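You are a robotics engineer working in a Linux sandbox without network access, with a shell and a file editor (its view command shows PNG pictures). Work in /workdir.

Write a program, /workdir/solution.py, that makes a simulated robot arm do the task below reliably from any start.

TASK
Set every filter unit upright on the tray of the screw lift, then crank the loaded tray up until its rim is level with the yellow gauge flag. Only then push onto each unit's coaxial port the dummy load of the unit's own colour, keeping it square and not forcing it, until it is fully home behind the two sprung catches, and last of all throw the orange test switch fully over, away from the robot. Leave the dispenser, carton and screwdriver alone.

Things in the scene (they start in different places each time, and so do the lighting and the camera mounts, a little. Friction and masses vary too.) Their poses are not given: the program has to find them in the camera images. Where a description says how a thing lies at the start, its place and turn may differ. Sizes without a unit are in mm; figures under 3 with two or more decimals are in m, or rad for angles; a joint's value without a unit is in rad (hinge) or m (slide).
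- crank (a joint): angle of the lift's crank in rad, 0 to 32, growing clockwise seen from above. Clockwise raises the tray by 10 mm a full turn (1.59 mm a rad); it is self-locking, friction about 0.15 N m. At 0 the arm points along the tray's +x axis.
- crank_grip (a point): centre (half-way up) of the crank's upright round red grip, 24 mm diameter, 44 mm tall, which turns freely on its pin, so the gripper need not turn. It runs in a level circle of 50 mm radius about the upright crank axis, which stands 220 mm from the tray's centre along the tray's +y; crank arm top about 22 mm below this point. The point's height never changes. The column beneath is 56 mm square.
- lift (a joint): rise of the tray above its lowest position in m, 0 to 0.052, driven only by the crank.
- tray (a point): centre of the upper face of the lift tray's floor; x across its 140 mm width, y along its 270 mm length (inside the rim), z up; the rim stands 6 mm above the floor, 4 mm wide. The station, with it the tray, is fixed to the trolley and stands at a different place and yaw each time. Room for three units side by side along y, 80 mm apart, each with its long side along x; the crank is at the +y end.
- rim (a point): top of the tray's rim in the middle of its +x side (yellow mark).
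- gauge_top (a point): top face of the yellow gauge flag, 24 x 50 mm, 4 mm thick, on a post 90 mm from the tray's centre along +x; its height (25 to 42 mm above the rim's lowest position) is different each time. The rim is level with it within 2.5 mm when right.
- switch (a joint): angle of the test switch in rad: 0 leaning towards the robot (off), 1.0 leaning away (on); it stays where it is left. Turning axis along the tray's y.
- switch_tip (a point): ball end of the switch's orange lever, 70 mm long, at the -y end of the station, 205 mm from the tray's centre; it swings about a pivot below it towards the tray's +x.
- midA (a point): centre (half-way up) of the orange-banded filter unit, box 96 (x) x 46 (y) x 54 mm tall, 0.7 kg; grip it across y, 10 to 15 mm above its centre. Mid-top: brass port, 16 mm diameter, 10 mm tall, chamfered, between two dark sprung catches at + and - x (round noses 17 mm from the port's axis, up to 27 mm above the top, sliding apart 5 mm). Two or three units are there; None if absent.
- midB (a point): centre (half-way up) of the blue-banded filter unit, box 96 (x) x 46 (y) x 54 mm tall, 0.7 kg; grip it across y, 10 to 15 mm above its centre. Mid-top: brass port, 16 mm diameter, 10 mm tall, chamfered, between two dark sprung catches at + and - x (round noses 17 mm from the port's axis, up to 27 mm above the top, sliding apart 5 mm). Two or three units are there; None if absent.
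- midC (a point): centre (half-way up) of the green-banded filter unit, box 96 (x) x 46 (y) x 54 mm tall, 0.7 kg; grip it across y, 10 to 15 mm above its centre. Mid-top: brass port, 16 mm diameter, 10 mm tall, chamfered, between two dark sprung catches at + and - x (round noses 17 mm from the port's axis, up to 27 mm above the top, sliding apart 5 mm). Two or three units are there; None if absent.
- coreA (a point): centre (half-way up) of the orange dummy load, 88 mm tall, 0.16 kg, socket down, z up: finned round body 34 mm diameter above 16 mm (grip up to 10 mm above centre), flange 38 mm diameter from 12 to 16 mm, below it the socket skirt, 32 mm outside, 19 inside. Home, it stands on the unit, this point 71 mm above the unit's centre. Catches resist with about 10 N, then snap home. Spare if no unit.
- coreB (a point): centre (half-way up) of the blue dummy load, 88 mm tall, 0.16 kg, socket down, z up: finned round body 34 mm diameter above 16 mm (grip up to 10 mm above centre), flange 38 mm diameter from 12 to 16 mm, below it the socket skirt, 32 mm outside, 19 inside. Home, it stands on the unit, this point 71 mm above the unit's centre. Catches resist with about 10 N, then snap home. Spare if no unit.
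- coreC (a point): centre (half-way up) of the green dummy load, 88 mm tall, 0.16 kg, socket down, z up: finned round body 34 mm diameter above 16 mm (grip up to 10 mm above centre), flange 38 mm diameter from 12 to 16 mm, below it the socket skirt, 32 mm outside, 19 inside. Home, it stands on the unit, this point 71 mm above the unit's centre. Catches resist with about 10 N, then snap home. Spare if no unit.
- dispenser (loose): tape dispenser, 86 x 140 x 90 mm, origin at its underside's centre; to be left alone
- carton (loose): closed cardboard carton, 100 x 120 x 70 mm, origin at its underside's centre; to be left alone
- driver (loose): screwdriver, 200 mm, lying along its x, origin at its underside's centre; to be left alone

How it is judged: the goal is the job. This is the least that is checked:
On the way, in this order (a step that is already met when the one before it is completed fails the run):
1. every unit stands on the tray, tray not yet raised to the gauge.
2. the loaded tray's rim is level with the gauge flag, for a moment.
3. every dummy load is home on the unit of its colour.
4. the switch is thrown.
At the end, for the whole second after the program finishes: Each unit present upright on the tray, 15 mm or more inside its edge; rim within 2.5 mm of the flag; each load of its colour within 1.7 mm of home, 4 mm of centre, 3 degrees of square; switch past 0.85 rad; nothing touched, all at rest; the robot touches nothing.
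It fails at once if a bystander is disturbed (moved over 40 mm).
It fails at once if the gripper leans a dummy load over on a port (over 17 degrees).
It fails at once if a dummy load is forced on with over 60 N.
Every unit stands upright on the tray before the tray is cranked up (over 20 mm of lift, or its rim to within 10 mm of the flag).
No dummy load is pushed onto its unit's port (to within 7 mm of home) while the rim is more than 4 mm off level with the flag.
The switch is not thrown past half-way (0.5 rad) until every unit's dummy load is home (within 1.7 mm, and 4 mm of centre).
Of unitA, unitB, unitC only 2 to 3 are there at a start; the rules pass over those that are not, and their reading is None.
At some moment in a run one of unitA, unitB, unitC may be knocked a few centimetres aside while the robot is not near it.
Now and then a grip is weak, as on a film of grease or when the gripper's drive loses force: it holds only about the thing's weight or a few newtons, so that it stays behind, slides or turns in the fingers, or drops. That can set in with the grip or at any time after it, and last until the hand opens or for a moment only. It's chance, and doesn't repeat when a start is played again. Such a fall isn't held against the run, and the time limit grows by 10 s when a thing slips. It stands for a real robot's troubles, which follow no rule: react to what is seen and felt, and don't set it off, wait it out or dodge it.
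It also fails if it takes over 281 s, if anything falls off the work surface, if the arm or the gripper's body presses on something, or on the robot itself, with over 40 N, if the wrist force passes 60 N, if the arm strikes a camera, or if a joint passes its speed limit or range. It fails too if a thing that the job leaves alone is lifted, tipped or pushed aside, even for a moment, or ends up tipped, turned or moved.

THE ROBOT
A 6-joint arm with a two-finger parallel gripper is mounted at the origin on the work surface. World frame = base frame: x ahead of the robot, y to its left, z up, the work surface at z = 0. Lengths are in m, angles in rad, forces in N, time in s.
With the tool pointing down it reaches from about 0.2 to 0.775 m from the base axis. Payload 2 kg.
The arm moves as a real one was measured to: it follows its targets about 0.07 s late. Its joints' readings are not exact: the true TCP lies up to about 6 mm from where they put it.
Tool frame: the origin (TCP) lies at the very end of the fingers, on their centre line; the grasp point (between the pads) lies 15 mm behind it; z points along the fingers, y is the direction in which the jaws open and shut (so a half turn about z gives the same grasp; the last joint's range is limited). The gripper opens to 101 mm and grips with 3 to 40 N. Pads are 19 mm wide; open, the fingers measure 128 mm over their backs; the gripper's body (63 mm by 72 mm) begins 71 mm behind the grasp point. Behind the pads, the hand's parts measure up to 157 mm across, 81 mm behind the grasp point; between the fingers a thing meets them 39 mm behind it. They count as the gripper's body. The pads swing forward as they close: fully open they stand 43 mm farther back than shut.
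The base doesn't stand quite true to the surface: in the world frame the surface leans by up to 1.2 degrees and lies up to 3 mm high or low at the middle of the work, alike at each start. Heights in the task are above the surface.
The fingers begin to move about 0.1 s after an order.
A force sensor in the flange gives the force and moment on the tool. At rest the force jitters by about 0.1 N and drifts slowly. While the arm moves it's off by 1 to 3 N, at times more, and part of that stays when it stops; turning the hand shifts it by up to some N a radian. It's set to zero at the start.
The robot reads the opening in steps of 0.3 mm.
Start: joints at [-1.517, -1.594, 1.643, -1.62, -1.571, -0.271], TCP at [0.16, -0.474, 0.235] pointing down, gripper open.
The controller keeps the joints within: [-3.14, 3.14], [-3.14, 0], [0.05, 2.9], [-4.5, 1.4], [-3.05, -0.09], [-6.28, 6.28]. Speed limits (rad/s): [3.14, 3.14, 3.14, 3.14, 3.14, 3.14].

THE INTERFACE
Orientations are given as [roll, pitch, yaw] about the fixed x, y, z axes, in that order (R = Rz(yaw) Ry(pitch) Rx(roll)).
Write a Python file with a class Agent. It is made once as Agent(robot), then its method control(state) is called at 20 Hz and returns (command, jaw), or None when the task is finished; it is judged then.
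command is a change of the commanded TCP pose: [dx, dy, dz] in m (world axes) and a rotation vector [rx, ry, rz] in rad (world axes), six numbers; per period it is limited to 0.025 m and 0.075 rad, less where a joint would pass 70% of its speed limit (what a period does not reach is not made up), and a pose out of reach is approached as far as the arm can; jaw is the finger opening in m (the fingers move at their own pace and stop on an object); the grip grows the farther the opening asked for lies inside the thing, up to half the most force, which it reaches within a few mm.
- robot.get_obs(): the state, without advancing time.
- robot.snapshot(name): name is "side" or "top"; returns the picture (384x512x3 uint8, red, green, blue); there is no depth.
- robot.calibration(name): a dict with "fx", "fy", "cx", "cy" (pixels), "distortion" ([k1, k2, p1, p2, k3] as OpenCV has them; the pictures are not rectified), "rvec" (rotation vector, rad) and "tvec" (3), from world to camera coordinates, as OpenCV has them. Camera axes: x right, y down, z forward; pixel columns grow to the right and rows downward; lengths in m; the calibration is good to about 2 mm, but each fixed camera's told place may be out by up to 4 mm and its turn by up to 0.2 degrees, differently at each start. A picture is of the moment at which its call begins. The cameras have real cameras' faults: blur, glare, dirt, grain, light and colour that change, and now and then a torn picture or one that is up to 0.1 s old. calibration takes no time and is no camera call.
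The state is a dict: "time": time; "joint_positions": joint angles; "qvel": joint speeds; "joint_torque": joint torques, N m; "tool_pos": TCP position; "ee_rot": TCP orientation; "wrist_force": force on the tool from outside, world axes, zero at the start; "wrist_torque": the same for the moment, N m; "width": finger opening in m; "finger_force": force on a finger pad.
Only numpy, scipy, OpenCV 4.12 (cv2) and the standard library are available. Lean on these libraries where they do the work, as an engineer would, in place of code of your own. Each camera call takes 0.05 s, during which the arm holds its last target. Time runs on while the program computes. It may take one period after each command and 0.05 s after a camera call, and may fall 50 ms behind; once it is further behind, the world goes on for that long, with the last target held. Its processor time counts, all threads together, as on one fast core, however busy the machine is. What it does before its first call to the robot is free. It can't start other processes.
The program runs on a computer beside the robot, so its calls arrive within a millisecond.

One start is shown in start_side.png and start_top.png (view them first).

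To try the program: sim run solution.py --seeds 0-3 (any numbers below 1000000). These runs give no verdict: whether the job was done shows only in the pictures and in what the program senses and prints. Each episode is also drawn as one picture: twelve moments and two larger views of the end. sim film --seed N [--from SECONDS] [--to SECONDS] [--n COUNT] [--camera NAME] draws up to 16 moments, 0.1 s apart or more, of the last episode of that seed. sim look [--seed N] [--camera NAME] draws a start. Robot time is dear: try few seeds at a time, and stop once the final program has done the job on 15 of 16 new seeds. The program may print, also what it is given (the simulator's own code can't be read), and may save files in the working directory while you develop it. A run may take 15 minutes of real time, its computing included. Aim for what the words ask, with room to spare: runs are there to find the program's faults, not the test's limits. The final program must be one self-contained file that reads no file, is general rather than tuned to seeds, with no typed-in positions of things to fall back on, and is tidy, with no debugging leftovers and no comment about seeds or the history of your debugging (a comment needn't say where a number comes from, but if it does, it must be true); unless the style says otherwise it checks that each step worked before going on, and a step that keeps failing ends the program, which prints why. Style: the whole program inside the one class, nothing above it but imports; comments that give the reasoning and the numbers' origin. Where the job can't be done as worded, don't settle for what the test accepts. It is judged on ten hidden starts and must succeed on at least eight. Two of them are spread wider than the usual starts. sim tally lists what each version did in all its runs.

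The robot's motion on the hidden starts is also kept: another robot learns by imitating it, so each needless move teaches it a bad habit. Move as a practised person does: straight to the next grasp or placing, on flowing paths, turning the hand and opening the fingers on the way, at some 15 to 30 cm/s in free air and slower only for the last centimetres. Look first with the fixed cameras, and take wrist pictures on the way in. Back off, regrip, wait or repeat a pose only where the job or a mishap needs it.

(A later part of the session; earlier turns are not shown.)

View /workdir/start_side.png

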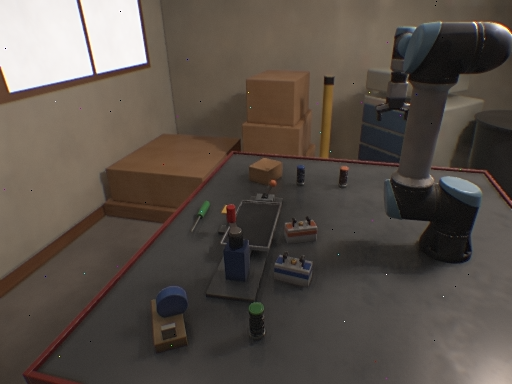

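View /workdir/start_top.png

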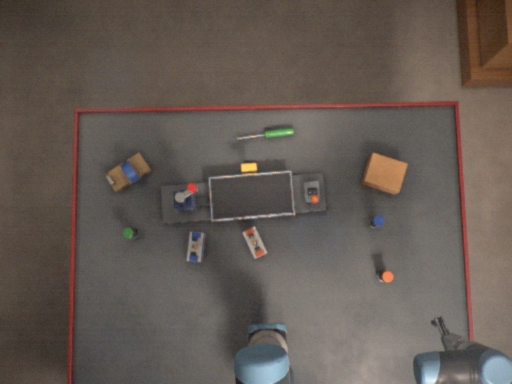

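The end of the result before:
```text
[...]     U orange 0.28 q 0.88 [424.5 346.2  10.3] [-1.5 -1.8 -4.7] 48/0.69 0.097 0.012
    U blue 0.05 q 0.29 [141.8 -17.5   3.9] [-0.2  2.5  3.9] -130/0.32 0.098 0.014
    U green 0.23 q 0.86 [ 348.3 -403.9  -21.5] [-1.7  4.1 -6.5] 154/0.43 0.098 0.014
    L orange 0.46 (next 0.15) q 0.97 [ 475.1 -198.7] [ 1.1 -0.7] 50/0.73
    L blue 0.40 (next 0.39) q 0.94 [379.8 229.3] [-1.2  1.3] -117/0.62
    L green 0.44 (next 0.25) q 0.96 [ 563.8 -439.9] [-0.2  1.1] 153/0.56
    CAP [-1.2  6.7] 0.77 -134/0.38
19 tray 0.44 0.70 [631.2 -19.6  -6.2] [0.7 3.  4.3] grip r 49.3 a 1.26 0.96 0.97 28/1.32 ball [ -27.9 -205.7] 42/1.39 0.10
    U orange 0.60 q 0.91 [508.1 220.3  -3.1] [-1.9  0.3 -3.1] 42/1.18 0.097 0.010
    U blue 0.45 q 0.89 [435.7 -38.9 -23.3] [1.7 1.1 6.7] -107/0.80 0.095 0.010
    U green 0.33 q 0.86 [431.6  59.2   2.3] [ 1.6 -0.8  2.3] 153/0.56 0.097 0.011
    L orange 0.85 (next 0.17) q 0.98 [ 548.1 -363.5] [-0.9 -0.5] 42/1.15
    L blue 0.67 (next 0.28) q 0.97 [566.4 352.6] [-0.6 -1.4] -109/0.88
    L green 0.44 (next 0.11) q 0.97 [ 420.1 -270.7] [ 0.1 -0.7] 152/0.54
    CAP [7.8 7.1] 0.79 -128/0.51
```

```bash
cd /workdir; cat > solution.py <<'E'
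import itertools
from collections import deque
from types import SimpleNamespace

import cv2
import numpy as np
from scipy.spatial import cKDTree
from scipy.spatial.transform import Rotation
from scipy.special import expit


class Agent:
    DT = 0.05
    TRIES = 4
    LEAN = (-0.00834, -0.00284, 0.0)
    SURFACE_Z = -0.0043

    FLOOR = 0.045
    RIM = 0.006
    GRIP_TOP = 0.202
    BALL_Z = 0.098
    CRANK_RADIUS = 0.050
    LIFT_PER_RAD = 0.010 / (2 * np.pi)
    SLOTS = {2: (-0.045, 0.045), 3: (-0.090, -0.010, 0.070)}

    UNIT_WIDTH, UNIT_HEIGHT, CATCH_HEIGHT = 0.046, 0.054, 0.027
    LOAD_WIDTH, LOAD_HEIGHT = 0.034, 0.088
    GRIP_WIDTH = 0.024
    UNIT_HANG, LOAD_HANG = 0.027, 0.038
    SQUEEZE = 0.010
    CAP_HEIGHT = 0.385

    COLOURS = ("orange", "blue", "green")
    HUES = {"orange": 43, "blue": -107, "green": 153, "red": 27}
    UNIT = ((0.078, (0.017, 0.028, 0.008)), (0.062, (0.008,)), (0.054, (0.029, 0.047, 0.014)),
            *((z, (0, 0.048, 0.023)) for z in (0.054, 0.044, 0.030, 0.0)))
    LOAD = ((0.088, (0.017,)), (0.050, (0.017,)), (0.014, (0.019,)))
    TRAY = ((RIM, (0, 0.070, 0.135)), (RIM, (0, 0.074, 0.139)))
    GRIP = ((GRIP_TOP, (0.012,)), (0.165, (0.012,)))
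    CAP = ((0.0, (0.035,)), (-0.030, (0.037,)))

    def __init__(self, robot):
        self.robot = robot
        self.lean = Rotation.from_rotvec(self.LEAN)
        self.origin = np.array([0, 0, self.SURFACE_Z])
        cal = robot.calibration("top")
        lens = np.array([[cal["fx"], 0, cal["cx"]], [0, cal["fy"], cal["cy"]], [0, 0, 1]])
        rot = Rotation.from_rotvec(cal["rvec"])
        self.camera = lens @ np.c_[(rot * self.lean).as_matrix(), rot.apply(self.origin) + cal["tvec"]]
        self.eye = -np.linalg.solve(self.camera[:, :3], self.camera[:, 3])
        self.forces = deque(maxlen=8)
        self.sightings = []
        self.held = None
        self.pos = self.rot = self.jaw = None
        self.job = self.run()

    def control(self, state):
        to_bench = self.lean.inv()
        self.tcp = to_bench.apply(state["tool_pos"] - self.origin)
        self.width = state["width"]
        self.pad_force = state["finger_force"]
        self.forces.append(np.r_[state["wrist_force"], state["wrist_torque"]])
        if self.pos is None:
            self.pos, self.jaw = self.tcp.copy(), self.width
            self.rot = to_bench * Rotation.from_euler("xyz", state["ee_rot"])
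        try:
            return next(self.job), self.jaw
        except StopIteration:
            print("Done.")
        except RuntimeError as why:
            print("Stopped:", why)
        return None

    # ------------------------------------------------------------------ the job

    def run(self):
        self.survey()
        for unit in self.units:
            yield from self.persist(f"setting the {unit.colour} unit on the tray", self.set_unit, unit)
        yield from self.persist("feeling the flag's height", self.feel_flag)
        yield from self.persist("cranking the tray up", self.raise_tray)
        for unit in self.mounting_order():
            yield from self.persist(f"mounting the {unit.colour} load", self.mount_load, unit)
        yield from self.persist("throwing the switch", self.throw_switch)

    def persist(self, what, step, *args):
        for _ in range(self.TRIES):
            trouble = yield from step(*args)
            if not trouble:
                return
            print(f"While {what}: {trouble}.")
        raise RuntimeError(f"{what} failed {self.TRIES} times")

    def survey(self):
        image = self.picture(3)
        self.sight_hand(image, trust=0.02)
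        self.tray = self.find_tray(image)
        self.floor = self.FLOOR
        self.crank = self.find_crank(image)
        if self.crank is None:
            raise RuntimeError("the crank's grip is not to be seen")
        self.crank = (self.crank + 0.5) % (2 * np.pi) - 0.5
        self.floor += self.crank * self.LIFT_PER_RAD
        self.flag = self.FLOOR + self.RIM + 0.042
        self.units, self.loads = [], {}
        for colour in self.COLOURS:
            pose = self.find_unit(image, colour)
            if pose is not None:
                self.units.append(SimpleNamespace(colour=colour, layers=self.UNIT, pose=pose, lost=False, set_at=None))
        if len(self.units) < 2:
            raise RuntimeError("fewer than two filter units are to be seen")
        self.units.sort(key=lambda unit: unit.pose[1])
        for unit, y in zip(self.units, self.SLOTS[len(self.units)]):
            unit.slot = y
        for colour in self.COLOURS:
            pose = self.find_load(image, colour)
            if pose is not None:
                self.loads[colour] = SimpleNamespace(colour=colour, layers=self.LOAD, pose=pose, lost=False, home=False)
            elif any(unit.colour == colour for unit in self.units):
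                raise RuntimeError(f"the {colour} load is not to be seen")
        self.clutter = self.find_clutter(image)

    def set_unit(self, unit):
        trouble = yield from self.pick(unit, self.UNIT_WIDTH, self.UNIT_HANG)
        if trouble:
            return trouble
        slot = self.on_tray(0, unit.slot)
        spot = self.to_arm(slot) - self.turn(self.tray[2])[:, 0] * self.in_hand
        level = self.floor + self.UNIT_HANG
        trouble = yield from self.travel([*spot, level + 0.004], self.tray[2], end_speed=0.015)
        if trouble != "dropped":
            trouble = yield from self.press(4.0, level - 0.014, 0.015)
        if trouble == "dropped":
            unit.lost = True
            return "it slipped out of the fingers"
        error = self.tcp[2] - level
        unit.pose = np.r_[slot, self.tray[2]]
        unit.set_at = self.tcp[:2].copy()
        yield from self.release(self.UNIT_WIDTH + 0.016)
        self.note("set", error=error)
        if trouble or abs(error) > 0.004:
            unit.lost = True
            yield from self.search(unit)
            if not self.well_placed(unit):
                return "it did not come to stand in its place"

    def feel_flag(self):
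        spot = self.to_arm(self.on_tray(0.086, 0))
        lowest = self.FLOOR + self.RIM + 0.025
        yield from self.travel([*spot, self.flag + 0.004], self.tray[2], jaw=0.0, end_speed=0.018)
        trouble = yield from self.press(3.0, lowest - 0.005, 0.018)
        if trouble:
            return trouble
        self.flag = self.contact_z
        self.note("flag", flag=self.flag)

    def raise_tray(self):
        goal = (self.flag - self.RIM - self.FLOOR) / self.LIFT_PER_RAD
        start = self.to_arm(self.grip_place())
        trouble = yield from self.travel([*start, 0.167], self.tray[2], jaw=0.052)
        if not trouble:
            trouble = yield from self.close(self.GRIP_WIDTH, comply=True)
        if not trouble:
            trouble = yield from self.wind(goal)
        self.floor = self.FLOOR + self.crank * self.LIFT_PER_RAD
        yield from self.release(0.046)
        if trouble:
            yield from self.stand_clear(self.on_tray(0, 0.22), 0.18, 0.07)
            seen = self.find_crank(self.picture(3))
            if seen is not None:
                self.crank += self.wrap(seen - self.crank, 2 * np.pi)
        return trouble

    def wind(self, goal):
        def spoke():
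            return self.turn(self.tray[2] - self.crank)[:, 0]

        centre = self.pos[:2] - self.CRANK_RADIUS * spoke()
        self.note("wind0", centre=centre, seen=self.on_tray(0, .22), est=self.to_arm(self.on_tray(0, .22)))
        zero, rate = self.zero, 0.0
        while abs(goal - self.crank) > 1e-6:
            left = goal - self.crank
            rate = min(rate + 3.0 * self.DT, 3.6, np.sqrt(2 * 6.0 * abs(left)))
            centre += spoke() * np.clip(2.5e-5 * self.side_force(zero) @ spoke(), -5e-4, 5e-4)
            self.crank += np.clip(left, -rate * self.DT, rate * self.DT)
            yield self.step([*(centre + self.CRANK_RADIUS * spoke()), self.pos[2]])
            if self.width < self.GRIP_WIDTH - 0.004:
                return "the grip slipped out of the fingers"
            if np.linalg.norm(self.side_force(zero)) > 30:
                return "the crank jammed"
        self.note("wind1", centre=centre, crank=self.crank)

    def mounting_order(self):
        def length(order):
            stops = [self.tcp[:2]]
            for unit in order:
                stops += [self.loads[unit.colour].pose[:2], unit.pose[:2]]
            return np.linalg.norm(np.diff(stops + [self.on_tray(0, -0.205)], axis=0), axis=1).sum()
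        return min(itertools.permutations(self.units), key=length)

    def mount_load(self, unit):
        load = self.loads[unit.colour]
        trouble = yield from self.pick(load, self.LOAD_WIDTH, self.LOAD_HANG, also=unit)
        if trouble:
            return trouble
        home = self.floor + self.UNIT_HEIGHT + self.LOAD_HANG
        trouble = "moved"
        while trouble == "moved":
            yaw = self.tray[2] + self.wrap(unit.pose[2] - self.tray[2], np.pi)
            spot = self.port(unit) - self.turn(yaw)[:, 0] * self.in_hand
            trouble = yield from self.travel([*spot, home + self.CATCH_HEIGHT + 0.003], yaw, watch=unit, end_speed=0.03)
        if trouble != "dropped":
            trouble = yield from self.press(22.0, home - 0.008, 0.025, comply=True)
        if trouble == "dropped":
            load.lost = True
            return "it slipped out of the fingers"
        self.note("mount", error=self.contact_z - home, shift=self.tcp[:2] - spot, in_hand=self.in_hand)
        if trouble or self.contact_z > home + 0.003:
            raise RuntimeError("not home")
        load.pose, load.home = unit.pose.copy(), True
        yield from self.release(self.LOAD_WIDTH + 0.016)

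    def throw_switch(self):
        ahead = np.r_[self.turn(self.tray[2])[:, 0], 0]
        height = self.BALL_Z - 0.006
        start = np.r_[self.to_arm(self.on_tray(-0.068, -0.205)), height]
        yield from self.travel(start, self.tray[2], jaw=0.0)
        zero = self.forces[-1]
        while (self.pos - start) @ ahead < 0.095:
            gone = (self.tcp - start) @ ahead
            if -self.side_force(zero) @ ahead[:2] > 12:
                break
            yield self.step(self.pos + ahead * self.DT * np.interp(gone, (0, 0.01, 0.06, 0.072), (0.04, 0.08, 0.08, 0.02)))
        self.note("switch", gone=gone)
        yield from self.follow([self.pos - 0.012 * ahead, self.pos - 0.02 * ahead + (0, 0, 0.05)], [0.08, 0.15])

    def note(self, name, **values):
        pass

    # ------------------------------------------------------------------ grasping

    def pick(self, thing, width, hang, also=None):
        if thing.lost:
            yield from self.search(thing)
        trouble = "moved"
        while trouble == "moved":
            yaw, jaw = self.plan_grasp(thing, width)
            goal = [*self.to_arm(thing.pose[:2]), self.ground(thing.pose) + hang]
            trouble = yield from self.travel(goal, yaw, jaw=jaw, watch=also or thing)
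        if not trouble:
            trouble = yield from self.close(width)
        if trouble:
            thing.lost = True
            yield from self.release(jaw)
            return trouble
        self.in_hand = (self.to_arm(thing.pose[:2]) - self.tcp[:2]) @ self.turn(yaw)[:, 0]
        self.held = SimpleNamespace(thing=thing, width=width, hang=hang)
        self.note("pick", jaw=jaw, yaw=yaw, in_hand=self.in_hand, w=self.width, f=self.pad_force)

    def plan_grasp(self, thing, width):
        points = self.obstacles(skip=thing)
        points = points[points[:, 2] > self.ground(thing.pose) + 0.02, :2] - thing.pose[:2]

        def room(yaw):
            x, y = np.abs(points @ self.turn(yaw)).T
            return min(np.min(y[x < 0.022], initial=1.0) - width / 2, 0.045)

        if thing.layers is self.UNIT:
            yaw = self.tray[2] + self.wrap(thing.pose[2] - self.tray[2], np.pi)
        else:
            yaw = max(self.tray[2] + np.radians(np.arange(-90, 90, 15)),
                      key=lambda yaw: room(yaw) - 0.005 * abs(yaw - self.tray[2]))
        return yaw, width + np.clip(room(yaw) - 0.018, 0.012, 0.027)

    def close(self, width, comply=False):
        self.jaw = width - self.SQUEEZE
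        yield self.step(self.pos)
        self.zero = self.forces[-1]
        sighted, firm = False, 0
        for count in range(40):
            shift = np.zeros(3)
            if comply:
                shift[:2] = np.clip(3e-5 * self.side_force(self.zero), -6e-4, 6e-4)
            yield self.step(self.pos + shift)
            if count == 0:
                self.sight_hand(self.picture())
            if self.width < width - 0.005:
                return "the fingers closed on nothing"
            firm = firm + 1 if self.pad_force > 2 and self.width < width + 0.003 else 0
            if firm >= 3:
                return None
        return "the fingers did not get a square hold"

    def release(self, jaw):
        self.held, self.jaw = None, jaw
        yield self.step(self.pos)
        self.sight_hand(self.picture())
        for _ in range(20):
            if self.width > jaw - 0.008:
                break
            yield self.step(self.pos)

    def dropped(self):
        if self.held and self.width < self.held.width - 0.005:
            self.held = None
            return True
        return False

    # ------------------------------------------------------------------ motion

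    def step(self, pos, rot=None):
        move = self.limit(np.asarray(pos) - self.pos, 0.025)
        spin = np.zeros(3) if rot is None else self.limit((rot * self.rot.inv()).as_rotvec(), 0.075)
        self.pos = self.pos + move
        self.rot = Rotation.from_rotvec(spin) * self.rot
        return np.r_[self.lean.apply(move), self.lean.apply(spin)]

    def travel(self, goal, yaw, jaw=None, watch=None, end_speed=None):
        goal, start = np.array(goal, float), self.pos
        points = self.obstacles(skip=self.held and self.held.thing)
        share = np.linspace(0, 1, 25)
        line = start + share[:, None] * (goal - start)
        line[:, :2] *= np.maximum(1, 0.27 / np.linalg.norm(line[:, :2], axis=1))[:, None]
        near = cKDTree(points[:, :2]).query_ball_point(line[:, :2], 0.06)
        hang = self.held.hang if self.held else 0.0
        need = np.array([points[i, 2].max(initial=0.07) for i in near]) + hang + 0.025
        need[0], need[-1] = max(need[0], start[2]), max(need[-1], goal[2] + 0.015)
        line[:, 2] = self.taut(share, need)
        route = [*line, goal + (0, 0, 0.012), goal]
        speeds = [0.2] + [0.28] * (len(line) - 1) + [0.15, 0.06]
        rot = Rotation.from_euler("xyz", [np.pi, 0, yaw])
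        return (yield from self.follow(route, speeds, rot, (1, len(line)), jaw, watch, end_speed))

    @staticmethod
    def taut(x, y):
        out = y.copy()
        for i, j in itertools.combinations(range(len(x)), 2):
            out[i:j] = np.maximum(out[i:j], y[i] + (y[j] - y[i]) * (x[i:j] - x[i]) / (x[j] - x[i]))
        return out

    def follow(self, route, speeds, rot=None, free=(0, 1), jaw=None, watch=None, end_speed=None):
        route = np.vstack([self.pos, route])
        spin = np.zeros(3) if rot is None else (rot * self.rot.inv()).as_rotvec()
        spans = np.linalg.norm(np.diff(route, axis=0), axis=1) / speeds + 1e-6
        spans[slice(*free)] *= max(1, np.linalg.norm(spin) / 0.9 / spans[slice(*free)].sum())
        if end_speed:
            route = np.vstack([route, route[-1] - (0, 0, 0.2 * end_speed)])
            spans = np.r_[spans, 0.2]
        knots = np.r_[0, np.cumsum(spans)]
        lags = np.linspace(-0.2, 0.2, 21)
        window = np.hanning(21) / np.hanning(21).sum()
        times = np.arange(-0.1, knots[-1] + (-0.15 if end_speed else 0.15), self.DT)
        path = np.column_stack([np.interp(times[:, None] + lags, knots, axis) @ window for axis in route.T])
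        if not end_speed:
            path[-1] = route[-1]
        turned = np.interp(times[:, None] + lags, knots[list(free)], (0, 1)) @ window
        turned[-1] = 1
        look_at = self.last_view(watch, path) if watch else None
        first = self.rot
        for i, (pos, share) in enumerate(zip(path, turned)):
            if jaw is not None and share > 0:
                self.jaw = jaw
            before = self.pos
            yield self.step(pos, Rotation.from_rotvec(spin * share) * first)
            if self.dropped():
                yield from self.brake(self.pos - before)
                return "dropped"
            jolt = self.forces[-1][:3] - self.baseline()[:3]
            if i > 8 and (jolt @ (self.pos - before) < -9 * np.linalg.norm(self.pos - before) - 1e-9) and self.pos[2] < before[2]:
                yield self.step(self.tcp + (0, 0, 0.002))
                return "the hand ran into something"
            if i == look_at and self.has_moved(watch):
                yield from self.brake(self.pos - before)
                return "moved"

    def brake(self, stride):
        for share in (0.7, 0.4, 0.15):
            yield self.step(self.pos + share * stride)

    def press(self, force, lowest, speed, comply=False):
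        zero = np.mean(list(self.forces)[-2:], axis=0)
        while self.pos[2] > lowest:
            push = self.forces[-1][2] - zero[2]
            if push > force:
                self.contact_z = self.tcp[2] + push / 10000
                yield self.step([*self.pos[:2], self.contact_z])
                return None
            shift = np.r_[0, 0, -speed * self.DT * np.clip(1.2 - push / force, 0.3, 1)]
            if comply:
                shift[:2] = np.clip(4e-5 * self.side_force(zero), -4e-4, 4e-4)
            yield self.step(self.pos + shift)
            if self.dropped():
                return "dropped"
        self.contact_z = self.tcp[2]
        return "nothing was felt where it should be"

    def baseline(self):
        return np.median(list(self.forces)[:-1][-5:], axis=0)

    def side_force(self, zero):
        moment = self.forces[-1][3:] - zero[3:]
        return np.array([-moment[1], moment[0]]) / 0.22

    def stand_clear(self, place, height, radius):
        ring = place + radius * np.array([self.turn(a)[0] for a in np.arange(0, 6.2, 0.52)] + [(0, 0)])
        level = max(self.pos[2], 0.2)
        spots = np.mgrid[0.2:0.7:0.04, -0.52:0.53:0.04].reshape(2, -1).T
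        spots = spots[np.abs(np.linalg.norm(spots, axis=1) - 0.5) < 0.2]
        spots = spots[np.argsort(np.linalg.norm(spots - self.pos[:2], axis=1))]
        if self.in_view(ring, height, self.pos).all():
            return
        spot = next((s for s in spots if self.in_view(ring, height, np.r_[s, level]).all()), spots[-1])
        yield from self.travel([*spot, level], self.tray[2])
        yield self.step(self.pos)

    # ------------------------------------------------------------------ the scene

    def on_tray(self, x, y):
        return self.tray[:2] + self.turn(self.tray[2]) @ (x, y)

    def from_tray(self, xy):
        return (np.asarray(xy)[..., :2] - self.tray[:2]) @ self.turn(self.tray[2])

    def grip_place(self):
        return self.on_tray(0, 0.22) + self.CRANK_RADIUS * self.turn(self.tray[2] - self.crank)[:, 0]

    def ground(self, pose):
        return self.floor if np.all(np.abs(self.from_tray(pose)) < (0.07, 0.135)) else 0.0

    def well_placed(self, unit):
        corners = self.from_tray(self.outline(unit.pose, 0.048, 0.023))
        return np.all(np.abs(corners) < (0.054, 0.119)) and abs(self.from_tray(unit.pose)[1] - unit.slot) < 0.012

    def port(self, unit):
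        seen = self.to_arm(unit.pose[:2])
        if unit.set_at is not None:
            across = self.turn(unit.pose[2])[:, 1]
            seen = seen + across * ((unit.set_at - seen) @ across)
        return seen

    def outline(self, pose, half_x, half_y):
        grid = np.mgrid[-1:1:9j, -1:1:9j].reshape(2, -1).T
        return pose[:2] + (grid[np.abs(grid).max(axis=1) == 1] * (half_x, half_y)) @ self.turn(pose[2]).T

    def obstacles(self, skip=None):
        def box(x, y, half_x, half_y):
            return self.outline(np.r_[self.on_tray(x, y), self.tray[2]], half_x, half_y)

        parts = [(self.clutter, 0.09), (box(0, 0, 0.074, 0.139), self.floor + self.RIM),
                 (box(0.09, 0, 0.012, 0.025), self.flag), (box(0, -0.205, 0.045, 0.012), 0.112),
                 (box(0, 0.22, 0.028, 0.028), 0.16),
                 (self.outline(np.r_[self.grip_place(), 0], 0.012, 0.012), self.GRIP_TOP)]
        for unit in self.units:
            if unit is not skip:
                parts.append((self.outline(unit.pose, 0.048, 0.023),
                              self.ground(unit.pose) + self.UNIT_HEIGHT + self.CATCH_HEIGHT))
        for load in self.loads.values():
            if load is not skip:
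                parts.append((self.outline(load.pose, 0.017, 0.017),
                              self.ground(load.pose) + self.UNIT_HEIGHT * load.home + self.LOAD_HEIGHT))
        return np.vstack([np.c_[xy, np.full(len(xy), top)] for xy, top in parts])

    def to_arm(self, xy):
        if not self.sightings:
            return np.array(xy)
        places, offsets, trust = map(np.array, zip(*self.sightings))
        weights = trust / (((places - xy) ** 2).sum(axis=1) + 0.1 ** 2) ** 2
        return xy - weights @ offsets / weights.sum()

    def sight_hand(self, image, trust=1.0):
        pose, quality, _ = self.fit(image, self.CAP, [*self.tcp[:2], 0], self.tcp[2] + self.CAP_HEIGHT, 0.1)
        offset = pose[:2] - self.tcp[:2]
        self.note("cap", tcp=self.tcp, offset=offset, q=quality)
        if quality > 0.65 and np.linalg.norm(offset) < 0.018:
            self.sightings.append((self.tcp[:2].copy(), offset, trust))

    def in_view(self, xy, height, tcp):
        bearing = np.arctan2(tcp[1], tcp[0]) - np.arcsin(0.133 / np.hypot(*tcp[:2]))
        out, left = np.c_[self.turn(bearing).T, (0, 0)]
        wrist = tcp + (0, 0, 0.333)
        chain = np.array([tcp + (0, 0, 0.04), wrist, wrist - 0.1 * out, wrist - 0.1 * out - 0.133 * left,
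                          (0, 0, 0.57)])
        scale = (self.eye[2] - height) / (self.eye[2] - chain[:, 2])
        shade = self.eye[:2] + (chain[:, :2] - self.eye[:2]) * scale[:, None]
        clear = np.ones(len(xy), bool)
        for a, b, size in zip(shade, shade[1:], scale[1:] * (0.045, 0.058, 0.058, 0.045)):
            along = np.clip((xy - a) @ (b - a) / ((b - a) @ (b - a) + 1e-9), 0, 1)
            clear &= np.linalg.norm(xy - a - along[:, None] * (b - a), axis=1) > size
        return clear

    def last_view(self, thing, path):
        edge = self.outline(thing.pose, 0.05, 0.026)
        height = self.ground(thing.pose) + self.UNIT_HEIGHT
        for i in range(len(path) - 1, 0, -1):
            if self.in_view(edge, height, path[i - 1]).all():
                return i
        self.note("noview")

    def has_moved(self, unit):
        image = self.picture()
        pose = self.check(image, unit.layers, unit.colour, unit.pose)
        self.note("look", d=None if pose is None else pose - unit.pose, dist=np.linalg.norm(self.tcp[:2] - unit.pose[:2]))
        if pose is not None and np.linalg.norm((pose - unit.pose) * (1, 1, 0.05)) < 0.004:
            unit.pose = pose
            return False
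        pose = self.find_unit(self.picture(), unit.colour, unit.pose[:2], 0.09)
        self.note("relook", d=None if pose is None else pose - unit.pose)
        if pose is None or np.linalg.norm((pose - unit.pose) * (1, 1, 0.05)) < 0.004:
            return False
        print(f"The {unit.colour} unit has moved.")
        unit.pose, unit.set_at = pose, None
        return True

    def search(self, thing):
        for place in (self.tcp[:2].copy(), thing.pose[:2]):
            yield from self.stand_clear(place, 0.06, 0.11)
            find = self.find_unit if thing.layers is self.UNIT else self.find_load
            pose = find(self.picture(3), thing.colour)
            if pose is not None:
                thing.pose, thing.lost, thing.set_at = pose, False, None
                return
        raise RuntimeError(f"a {thing.colour} part is not to be seen standing anywhere")

    # ------------------------------------------------------------------ vision

    def picture(self, frames=1):
        shots = [self.robot.snapshot("top") for _ in range(frames)]
        rgb = np.median(shots, axis=0).astype(np.float32) if frames > 1 else shots[0].astype(np.float32)
        sample = rgb[::6, ::6].reshape(-1, 3)[:, :]
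        sample = rgb[110:330:5, 100:440:5].reshape(-1, 3)
        grey = np.median(sample / (sample.mean(axis=1, keepdims=True) + 1), axis=0) * np.median(sample)
        return cv2.transform(rgb, np.array([[1 / 3, 1 / 3, 1 / 3], [1, -1, 0], [0.5, 0.5, -1]]) / grey)

    def tint(self, pixels, colour):
        along, across = np.moveaxis(pixels[..., 1:] @ self.turn(np.radians(self.HUES[colour])), -1, 0)
        return np.maximum(along - np.abs(across), 0).astype(np.float32)

    def rectify(self, image, centre, height, half, pitch):
        counts = np.ceil(np.broadcast_to(half, 2) / pitch).astype(int)
        xs, ys = (centre[i] + pitch * np.arange(-counts[i], counts[i] + 1) for i in (0, 1))
        grid = np.array([[0, pitch, xs[0]], [pitch, 0, ys[0]], [0, 0, height], [0, 0, 1]])
        view = cv2.warpPerspective(image, self.camera @ grid, (len(ys), len(xs)),
                                   flags=cv2.INTER_LINEAR | cv2.WARP_INVERSE_MAP)
        return view, np.stack(np.meshgrid(xs, ys, indexing="ij"), axis=-1)

    @staticmethod
    def shape(points, size, blur=0.0016):
        x, y = np.abs(points[..., 0]), np.abs(points[..., 1])
        if len(size) == 1:
            return expit((size[0] - np.hypot(x, y)) / blur)
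        gap = expit((size[0] - x) / blur) if size[0] else 0
        return (expit((size[1] - x) / blur) - gap) * expit((size[2] - y) / blur)

    def fit(self, image, layers, pose, base=0.0, brightness=1.0):
        pose, top = np.array(pose, float), base + layers[0][0]
        reach = max(np.linalg.norm(size[-2:]) for _, size in layers) + 0.02
        view, xy = self.rectify(image, pose, top, reach, 0.003)

        def masks(xy, pose):
            for z, size in layers:
                there = self.eye[:2] + (xy - self.eye[:2]) * (self.eye[2] - base - z) / (self.eye[2] - top)
                yield self.shape((there - pose[:2]) @ self.turn(pose[2]), size)

        def shares(pose):
            bare, columns = 1, []
            for mask in masks(xy, pose):
                columns.append(bare * mask)
                bare = bare * (1 - mask)
            return np.column_stack(columns + [bare, bare[:, None] * (xy - xy.mean(axis=0)) / reach])

        used = (sum(masks(xy, pose)) > 0.002) & (cv2.erode(view[..., 0], np.ones((3, 3))) > 0)
        if used.sum() < 50:
            return pose, 0.0, np.zeros((len(layers), 3))
        xy, seen = xy[used], view[used] * (brightness, 1, 1)
        nudges = np.diag([2e-4, 2e-4, 4e-3])[:3 if len(layers[-1][1]) > 1 else 2]
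        weight = np.ones((len(xy), 1))
        for _ in range(10):
            model = shares(pose)
            solve = np.linalg.solve(model.T @ (model * weight) + 0.05 * np.eye(model.shape[1]), (model * weight).T)
            colours = solve @ seen
            misfit = seen - model @ colours
            slopes = [(shares(pose + nudge) - model) @ colours for nudge in nudges]
            slopes = np.column_stack([((s - model @ (solve @ s)) * weight ** 0.5).ravel() for s in slopes])
            change = np.clip(np.linalg.lstsq(slopes, (misfit * weight ** 0.5).ravel(), rcond=None)[0], -15, 15)
            pose += change @ nudges
            error = (misfit ** 2).sum(axis=1, keepdims=True)
            weight = 1 / (1 + error / (6 * np.median(error) + 1e-9))
            if np.abs(change).max() < 0.4:
                break
        return pose, 1 - error.sum() / (((seen - seen.mean(axis=0)) ** 2).sum() + 1e-9), colours

    def check(self, image, layers, colour, guess):
        is_unit = layers is self.UNIT
        pose, quality, colours = self.fit(image, layers, guess, self.ground(guess), 1.0 if is_unit else 0.3)
        self.note("check", colour=colour, unit=is_unit, pose=pose, q=quality, tint=self.tint(colours[2 if is_unit else 0], colour), lum=colours[:4, 0])
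        if is_unit:
            good = quality > 0.68 and self.tint(colours[2], colour) > 0.1 and colours[0, 0] < 0.7 * colours[3, 0]
        else:
            good = quality > 0.8 and self.tint(colours[0], colour) > 0.1
        return pose if good else None

    @staticmethod
    def peaks(score, count, spacing):
        score = score.copy()
        for _ in range(count):
            row, col = np.unravel_index(score.argmax(), score.shape)
            yield row, col
            cv2.circle(score, (int(col), int(row)), spacing, -1e9, -1)

    @staticmethod
    def stencil(half, pitch):
        return np.moveaxis(np.mgrid[-half:half + 1, -half:half + 1], 0, -1) * pitch

    def find_tray(self, image):
        view, xy = self.rectify(image, (0.55, 0), self.FLOOR + self.RIM, (0.32, 0.45), 0.004)
        smooth = cv2.GaussianBlur(view[..., 0], (0, 0), 0.6)
        ridges = np.sqrt(np.maximum(cv2.morphologyEx(smooth, cv2.MORPH_TOPHAT, np.ones((5, 5))), 0))
        grid, best = self.stencil(40, 0.004), (-np.inf, None)
        for yaw in np.radians(np.arange(-45, 46, 3)):
            x, y = np.moveaxis(np.abs(grid @ self.turn(yaw)), -1, 0)
            off = np.abs(np.maximum(x - 0.072, y - 0.137))
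            rim, beside = np.exp(-(off / 0.004) ** 2), np.exp(-((off - 0.012) / 0.004) ** 2)
            score = cv2.filter2D(ridges, -1, rim / rim.sum() - beside / beside.sum())
            peak = next(self.peaks(score, 1, 1))
            if score[peak] > best[0]:
                best = score[peak], [*xy[peak], yaw]
        pose, quality, _ = self.fit(image, self.TRAY, best[1], self.FLOOR + 0.002)
        self.note("tray", score=best[0], q=quality, pose=pose, d=pose - best[1])
        if best[0] < 0.06:
            raise RuntimeError("the tray is not to be seen")
        return pose

    def discs(self, image, colour, height, radius, centre, half):
        view, xy = self.rectify(image, centre, height, half, 0.003)
        off = np.linalg.norm(self.stencil(12, 0.003), axis=-1) - radius
        core, ring = off < 0, np.abs(off - 0.009) < 0.004
        return cv2.filter2D(self.tint(view, colour), -1, core / core.sum() - 2 * ring / ring.sum()), xy

    def find_crank(self, image):
        axis = self.on_tray(0, 0.22)
        score, xy = self.discs(image, "red", self.GRIP_TOP, 0.012, axis, 0.07)
        pose, quality, colours = self.fit(image, self.GRIP, [*xy[next(self.peaks(score, 1, 1))], 0], 0.0, 0.2)
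        x, y = self.from_tray(pose) - (0, 0.22)
        self.note("grip", r=np.hypot(x, y), q=quality)
        if abs(np.hypot(x, y) - self.CRANK_RADIUS) > 0.008 or self.tint(colours[0], "red") < 0.1:
            return None
        return np.arctan2(-y, x)

    def find_load(self, image, colour):
        score, xy = self.discs(image, colour, self.LOAD_HEIGHT, 0.017, (0.45, 0), (0.35, 0.62))
        local = self.from_tray(xy)
        score[self.shape(local - (0, -0.205), (0, 0.05, 0.02)) + self.shape(local - (0, 0.23), (0.07,)) > 0.5] = -1
        for unit in self.units:
            score[self.shape((xy - unit.pose[:2]) @ self.turn(unit.pose[2]), (0, 0.052, 0.027)) > 0.5] = -1
        for peak in self.peaks(score, 6, 5):
            pose = self.check(image, self.LOAD, colour, [*xy[peak], 0])
            if pose is not None:
                return pose
        return None

    def find_unit(self, image, colour, centre=(0.45, 0), half=(0.33, 0.6)):
        view, xy = self.rectify(image, centre, self.ground(centre) * (np.size(half) == 1) + self.UNIT_HEIGHT,
                                np.add(half, 0.03), 0.005)
        tint, light = self.tint(view, colour), view[..., 0] - np.hypot(view[..., 1], view[..., 2])
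        yaws, scores = np.radians(np.arange(-90, 90, 15)), []
        for yaw in yaws:
            grid = self.stencil(12, 0.005) @ self.turn(yaw)
            catches, _, patches, top = (self.shape(grid, size) for _, size in self.UNIT[:4])
            white = top * (1 - patches) * (1 - catches)
            middle = self.shape(grid, (0, 0.024, 0.012))

            def mean(picture, mask):
                return cv2.filter2D(picture, -1, mask / mask.sum())

            ends = np.minimum(mean(tint, patches * (grid[..., 0] > 0)), mean(tint, patches * (grid[..., 0] < 0)))
            scores.append(ends - mean(tint, middle) + 0.0 * light)
        scores = np.array(scores)
        for peak in self.peaks(scores.max(axis=0), 4, 4):
            if scores[(..., *peak)].max() < 0.03:
                break
            pose = self.check(image, self.UNIT, colour, [*xy[peak], yaws[scores[(..., *peak)].argmax()]])
            if pose is not None:
                return pose
        return None

    def find_clutter(self, image):
        view, xy = self.rectify(cv2.blur(image, (3, 3)), (0.55, 0), 0.06, (0.33, 0.62), 0.006)
        xy = xy[np.hypot(view[..., 1], view[..., 2]) > 0.2]
        xy = xy[self.shape(self.from_tray(xy), (0, 0.11, 0.3)) < 0.5]
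        for thing, size in [(u, (0, 0.06, 0.037)) for u in self.units] + [(l, (0.033,)) for l in self.loads.values()]:
            xy = xy[self.shape((xy - thing.pose[:2]) @ self.turn(thing.pose[2]), size) < 0.5]
        return xy

    # ------------------------------------------------------------------ small helpers

    @staticmethod
    def turn(angle):
        return np.array([[np.cos(angle), -np.sin(angle)], [np.sin(angle), np.cos(angle)]])

    @staticmethod
    def wrap(angle, period):
        return (angle + period / 2) % period - period / 2

    @staticmethod
    def limit(vector, most):
        return vector * min(1.0, most / (np.linalg.norm(vector) + 1e-12))
E
cat > off.py <<'E'
import pickle,cv2,numpy as np,time,sys,glob
from solution import Agent
cv2.setNumThreads(1)
np.set_printoptions(precision=3,suppress=True,linewidth=220)
class Rb:
    def __init__(s,o): s.o=o;s.i=0
    def calibration(s,n): return s.o[n+'_cal']
    def snapshot(s,n): s.i+=1;return s.o[n][s.i%len(s.o[n])]
ims=[]
for k in range(20):
    o=pickle.load(open(f'd/p{k}.pkl','rb'));a=Agent(Rb(o));a.job=iter([0]);a.control(o['st'])
    def note(n,**v):
        if n!='check' or v['q']<(.8 if v['unit'] else .93): print('   ',n,*['%s=%s'%(k,np.round(x,3) if not isinstance(x,str) else x) for k,x in v.items()])
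    a.note=note;t=time.time()
    try:a.survey()
    except RuntimeError as e: print(k,'ERR',e);continue
    print(k,'%.2f'%(time.time()-t),[u.colour for u in a.units],list(a.loads))
    im=o['top'][0][...,::-1].copy();im=cv2.resize(im,None,fx=1.5,fy=1.5)
    P=a.obstacles();p=np.c_[P,np.ones(len(P))]@a.camera.T;p=(p[:,:2]/p[:,2:]+.5)*1.5
    for u,v in p.astype(int): im[np.clip(v,0,575),np.clip(u,0,767)]=(255,0,255)
    ims.append(im[150:500,100:700])
while len(ims)<20: ims.append(ims[0]*0)
cv2.imwrite('d/a.png',np.vstack([np.hstack(ims[4*i:4*i+4]) for i in range(5)]))
E
OMP_NUM_THREADS=1 python3 off.py
```

View /workdir/d/a.png

```text
    cap tcp=[ 0.16  -0.476  0.235] offset=[0.001 0.   ] q=0.904
    tray score=0.552 q=0.724 pose=[ 0.634  0.037 -0.119] d=[ 0.     0.001 -0.014]
    grip r=0.051 q=0.964
Traceback (most recent call last):
  File "/workdir/off.py", line 15, in <module>
    try:a.survey()
        ~~~~~~~~^^
  File "/workdir/solution.py", line 107, in survey
    pose = self.find_unit(image, colour)
  File "/workdir/solution.py", line 681, in find_unit
    pose = self.check(image, self.UNIT, colour, [*xy[peak], yaws[scores[(..., *peak)].argmax()]])
  File "/workdir/solution.py", line 595, in check
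    self.note("check", colour=colour, unit=is_unit, pose=pose, q=quality, tint=self.tint(colours[2 if is_unit else 0], colour), lum=colours[:4, 0])
    ~~~~~~~~~^^^^^^^^^^^^^^^^^^^^^^^^^^^^^^^^^^^^^^^^^^^^^^^^^^^^^^^^^^^^^^^^^^^^^^^^^^^^^^^^^^^^^^^^^^^^^^^^^^^^^^^^^^^^^^^^^^^^^^^^^^^^^^^^^^^^^^
  File "/workdir/off.py", line 13, in note
    if n!='check' or v['q']<(.8 if v['unit'] else .93): print('   ',n,*['%s=%s'%(k,np.round(x,3) if not isinstance(x,str) else x) for k,x in v.items()])
                                                                                   ~~~~~~~~^^^^^
numpy._core._exceptions._UFuncOutputCastingError: Cannot cast ufunc 'multiply' output from dtype('float64') to dtype('bool') with casting rule 'same_kind'
```

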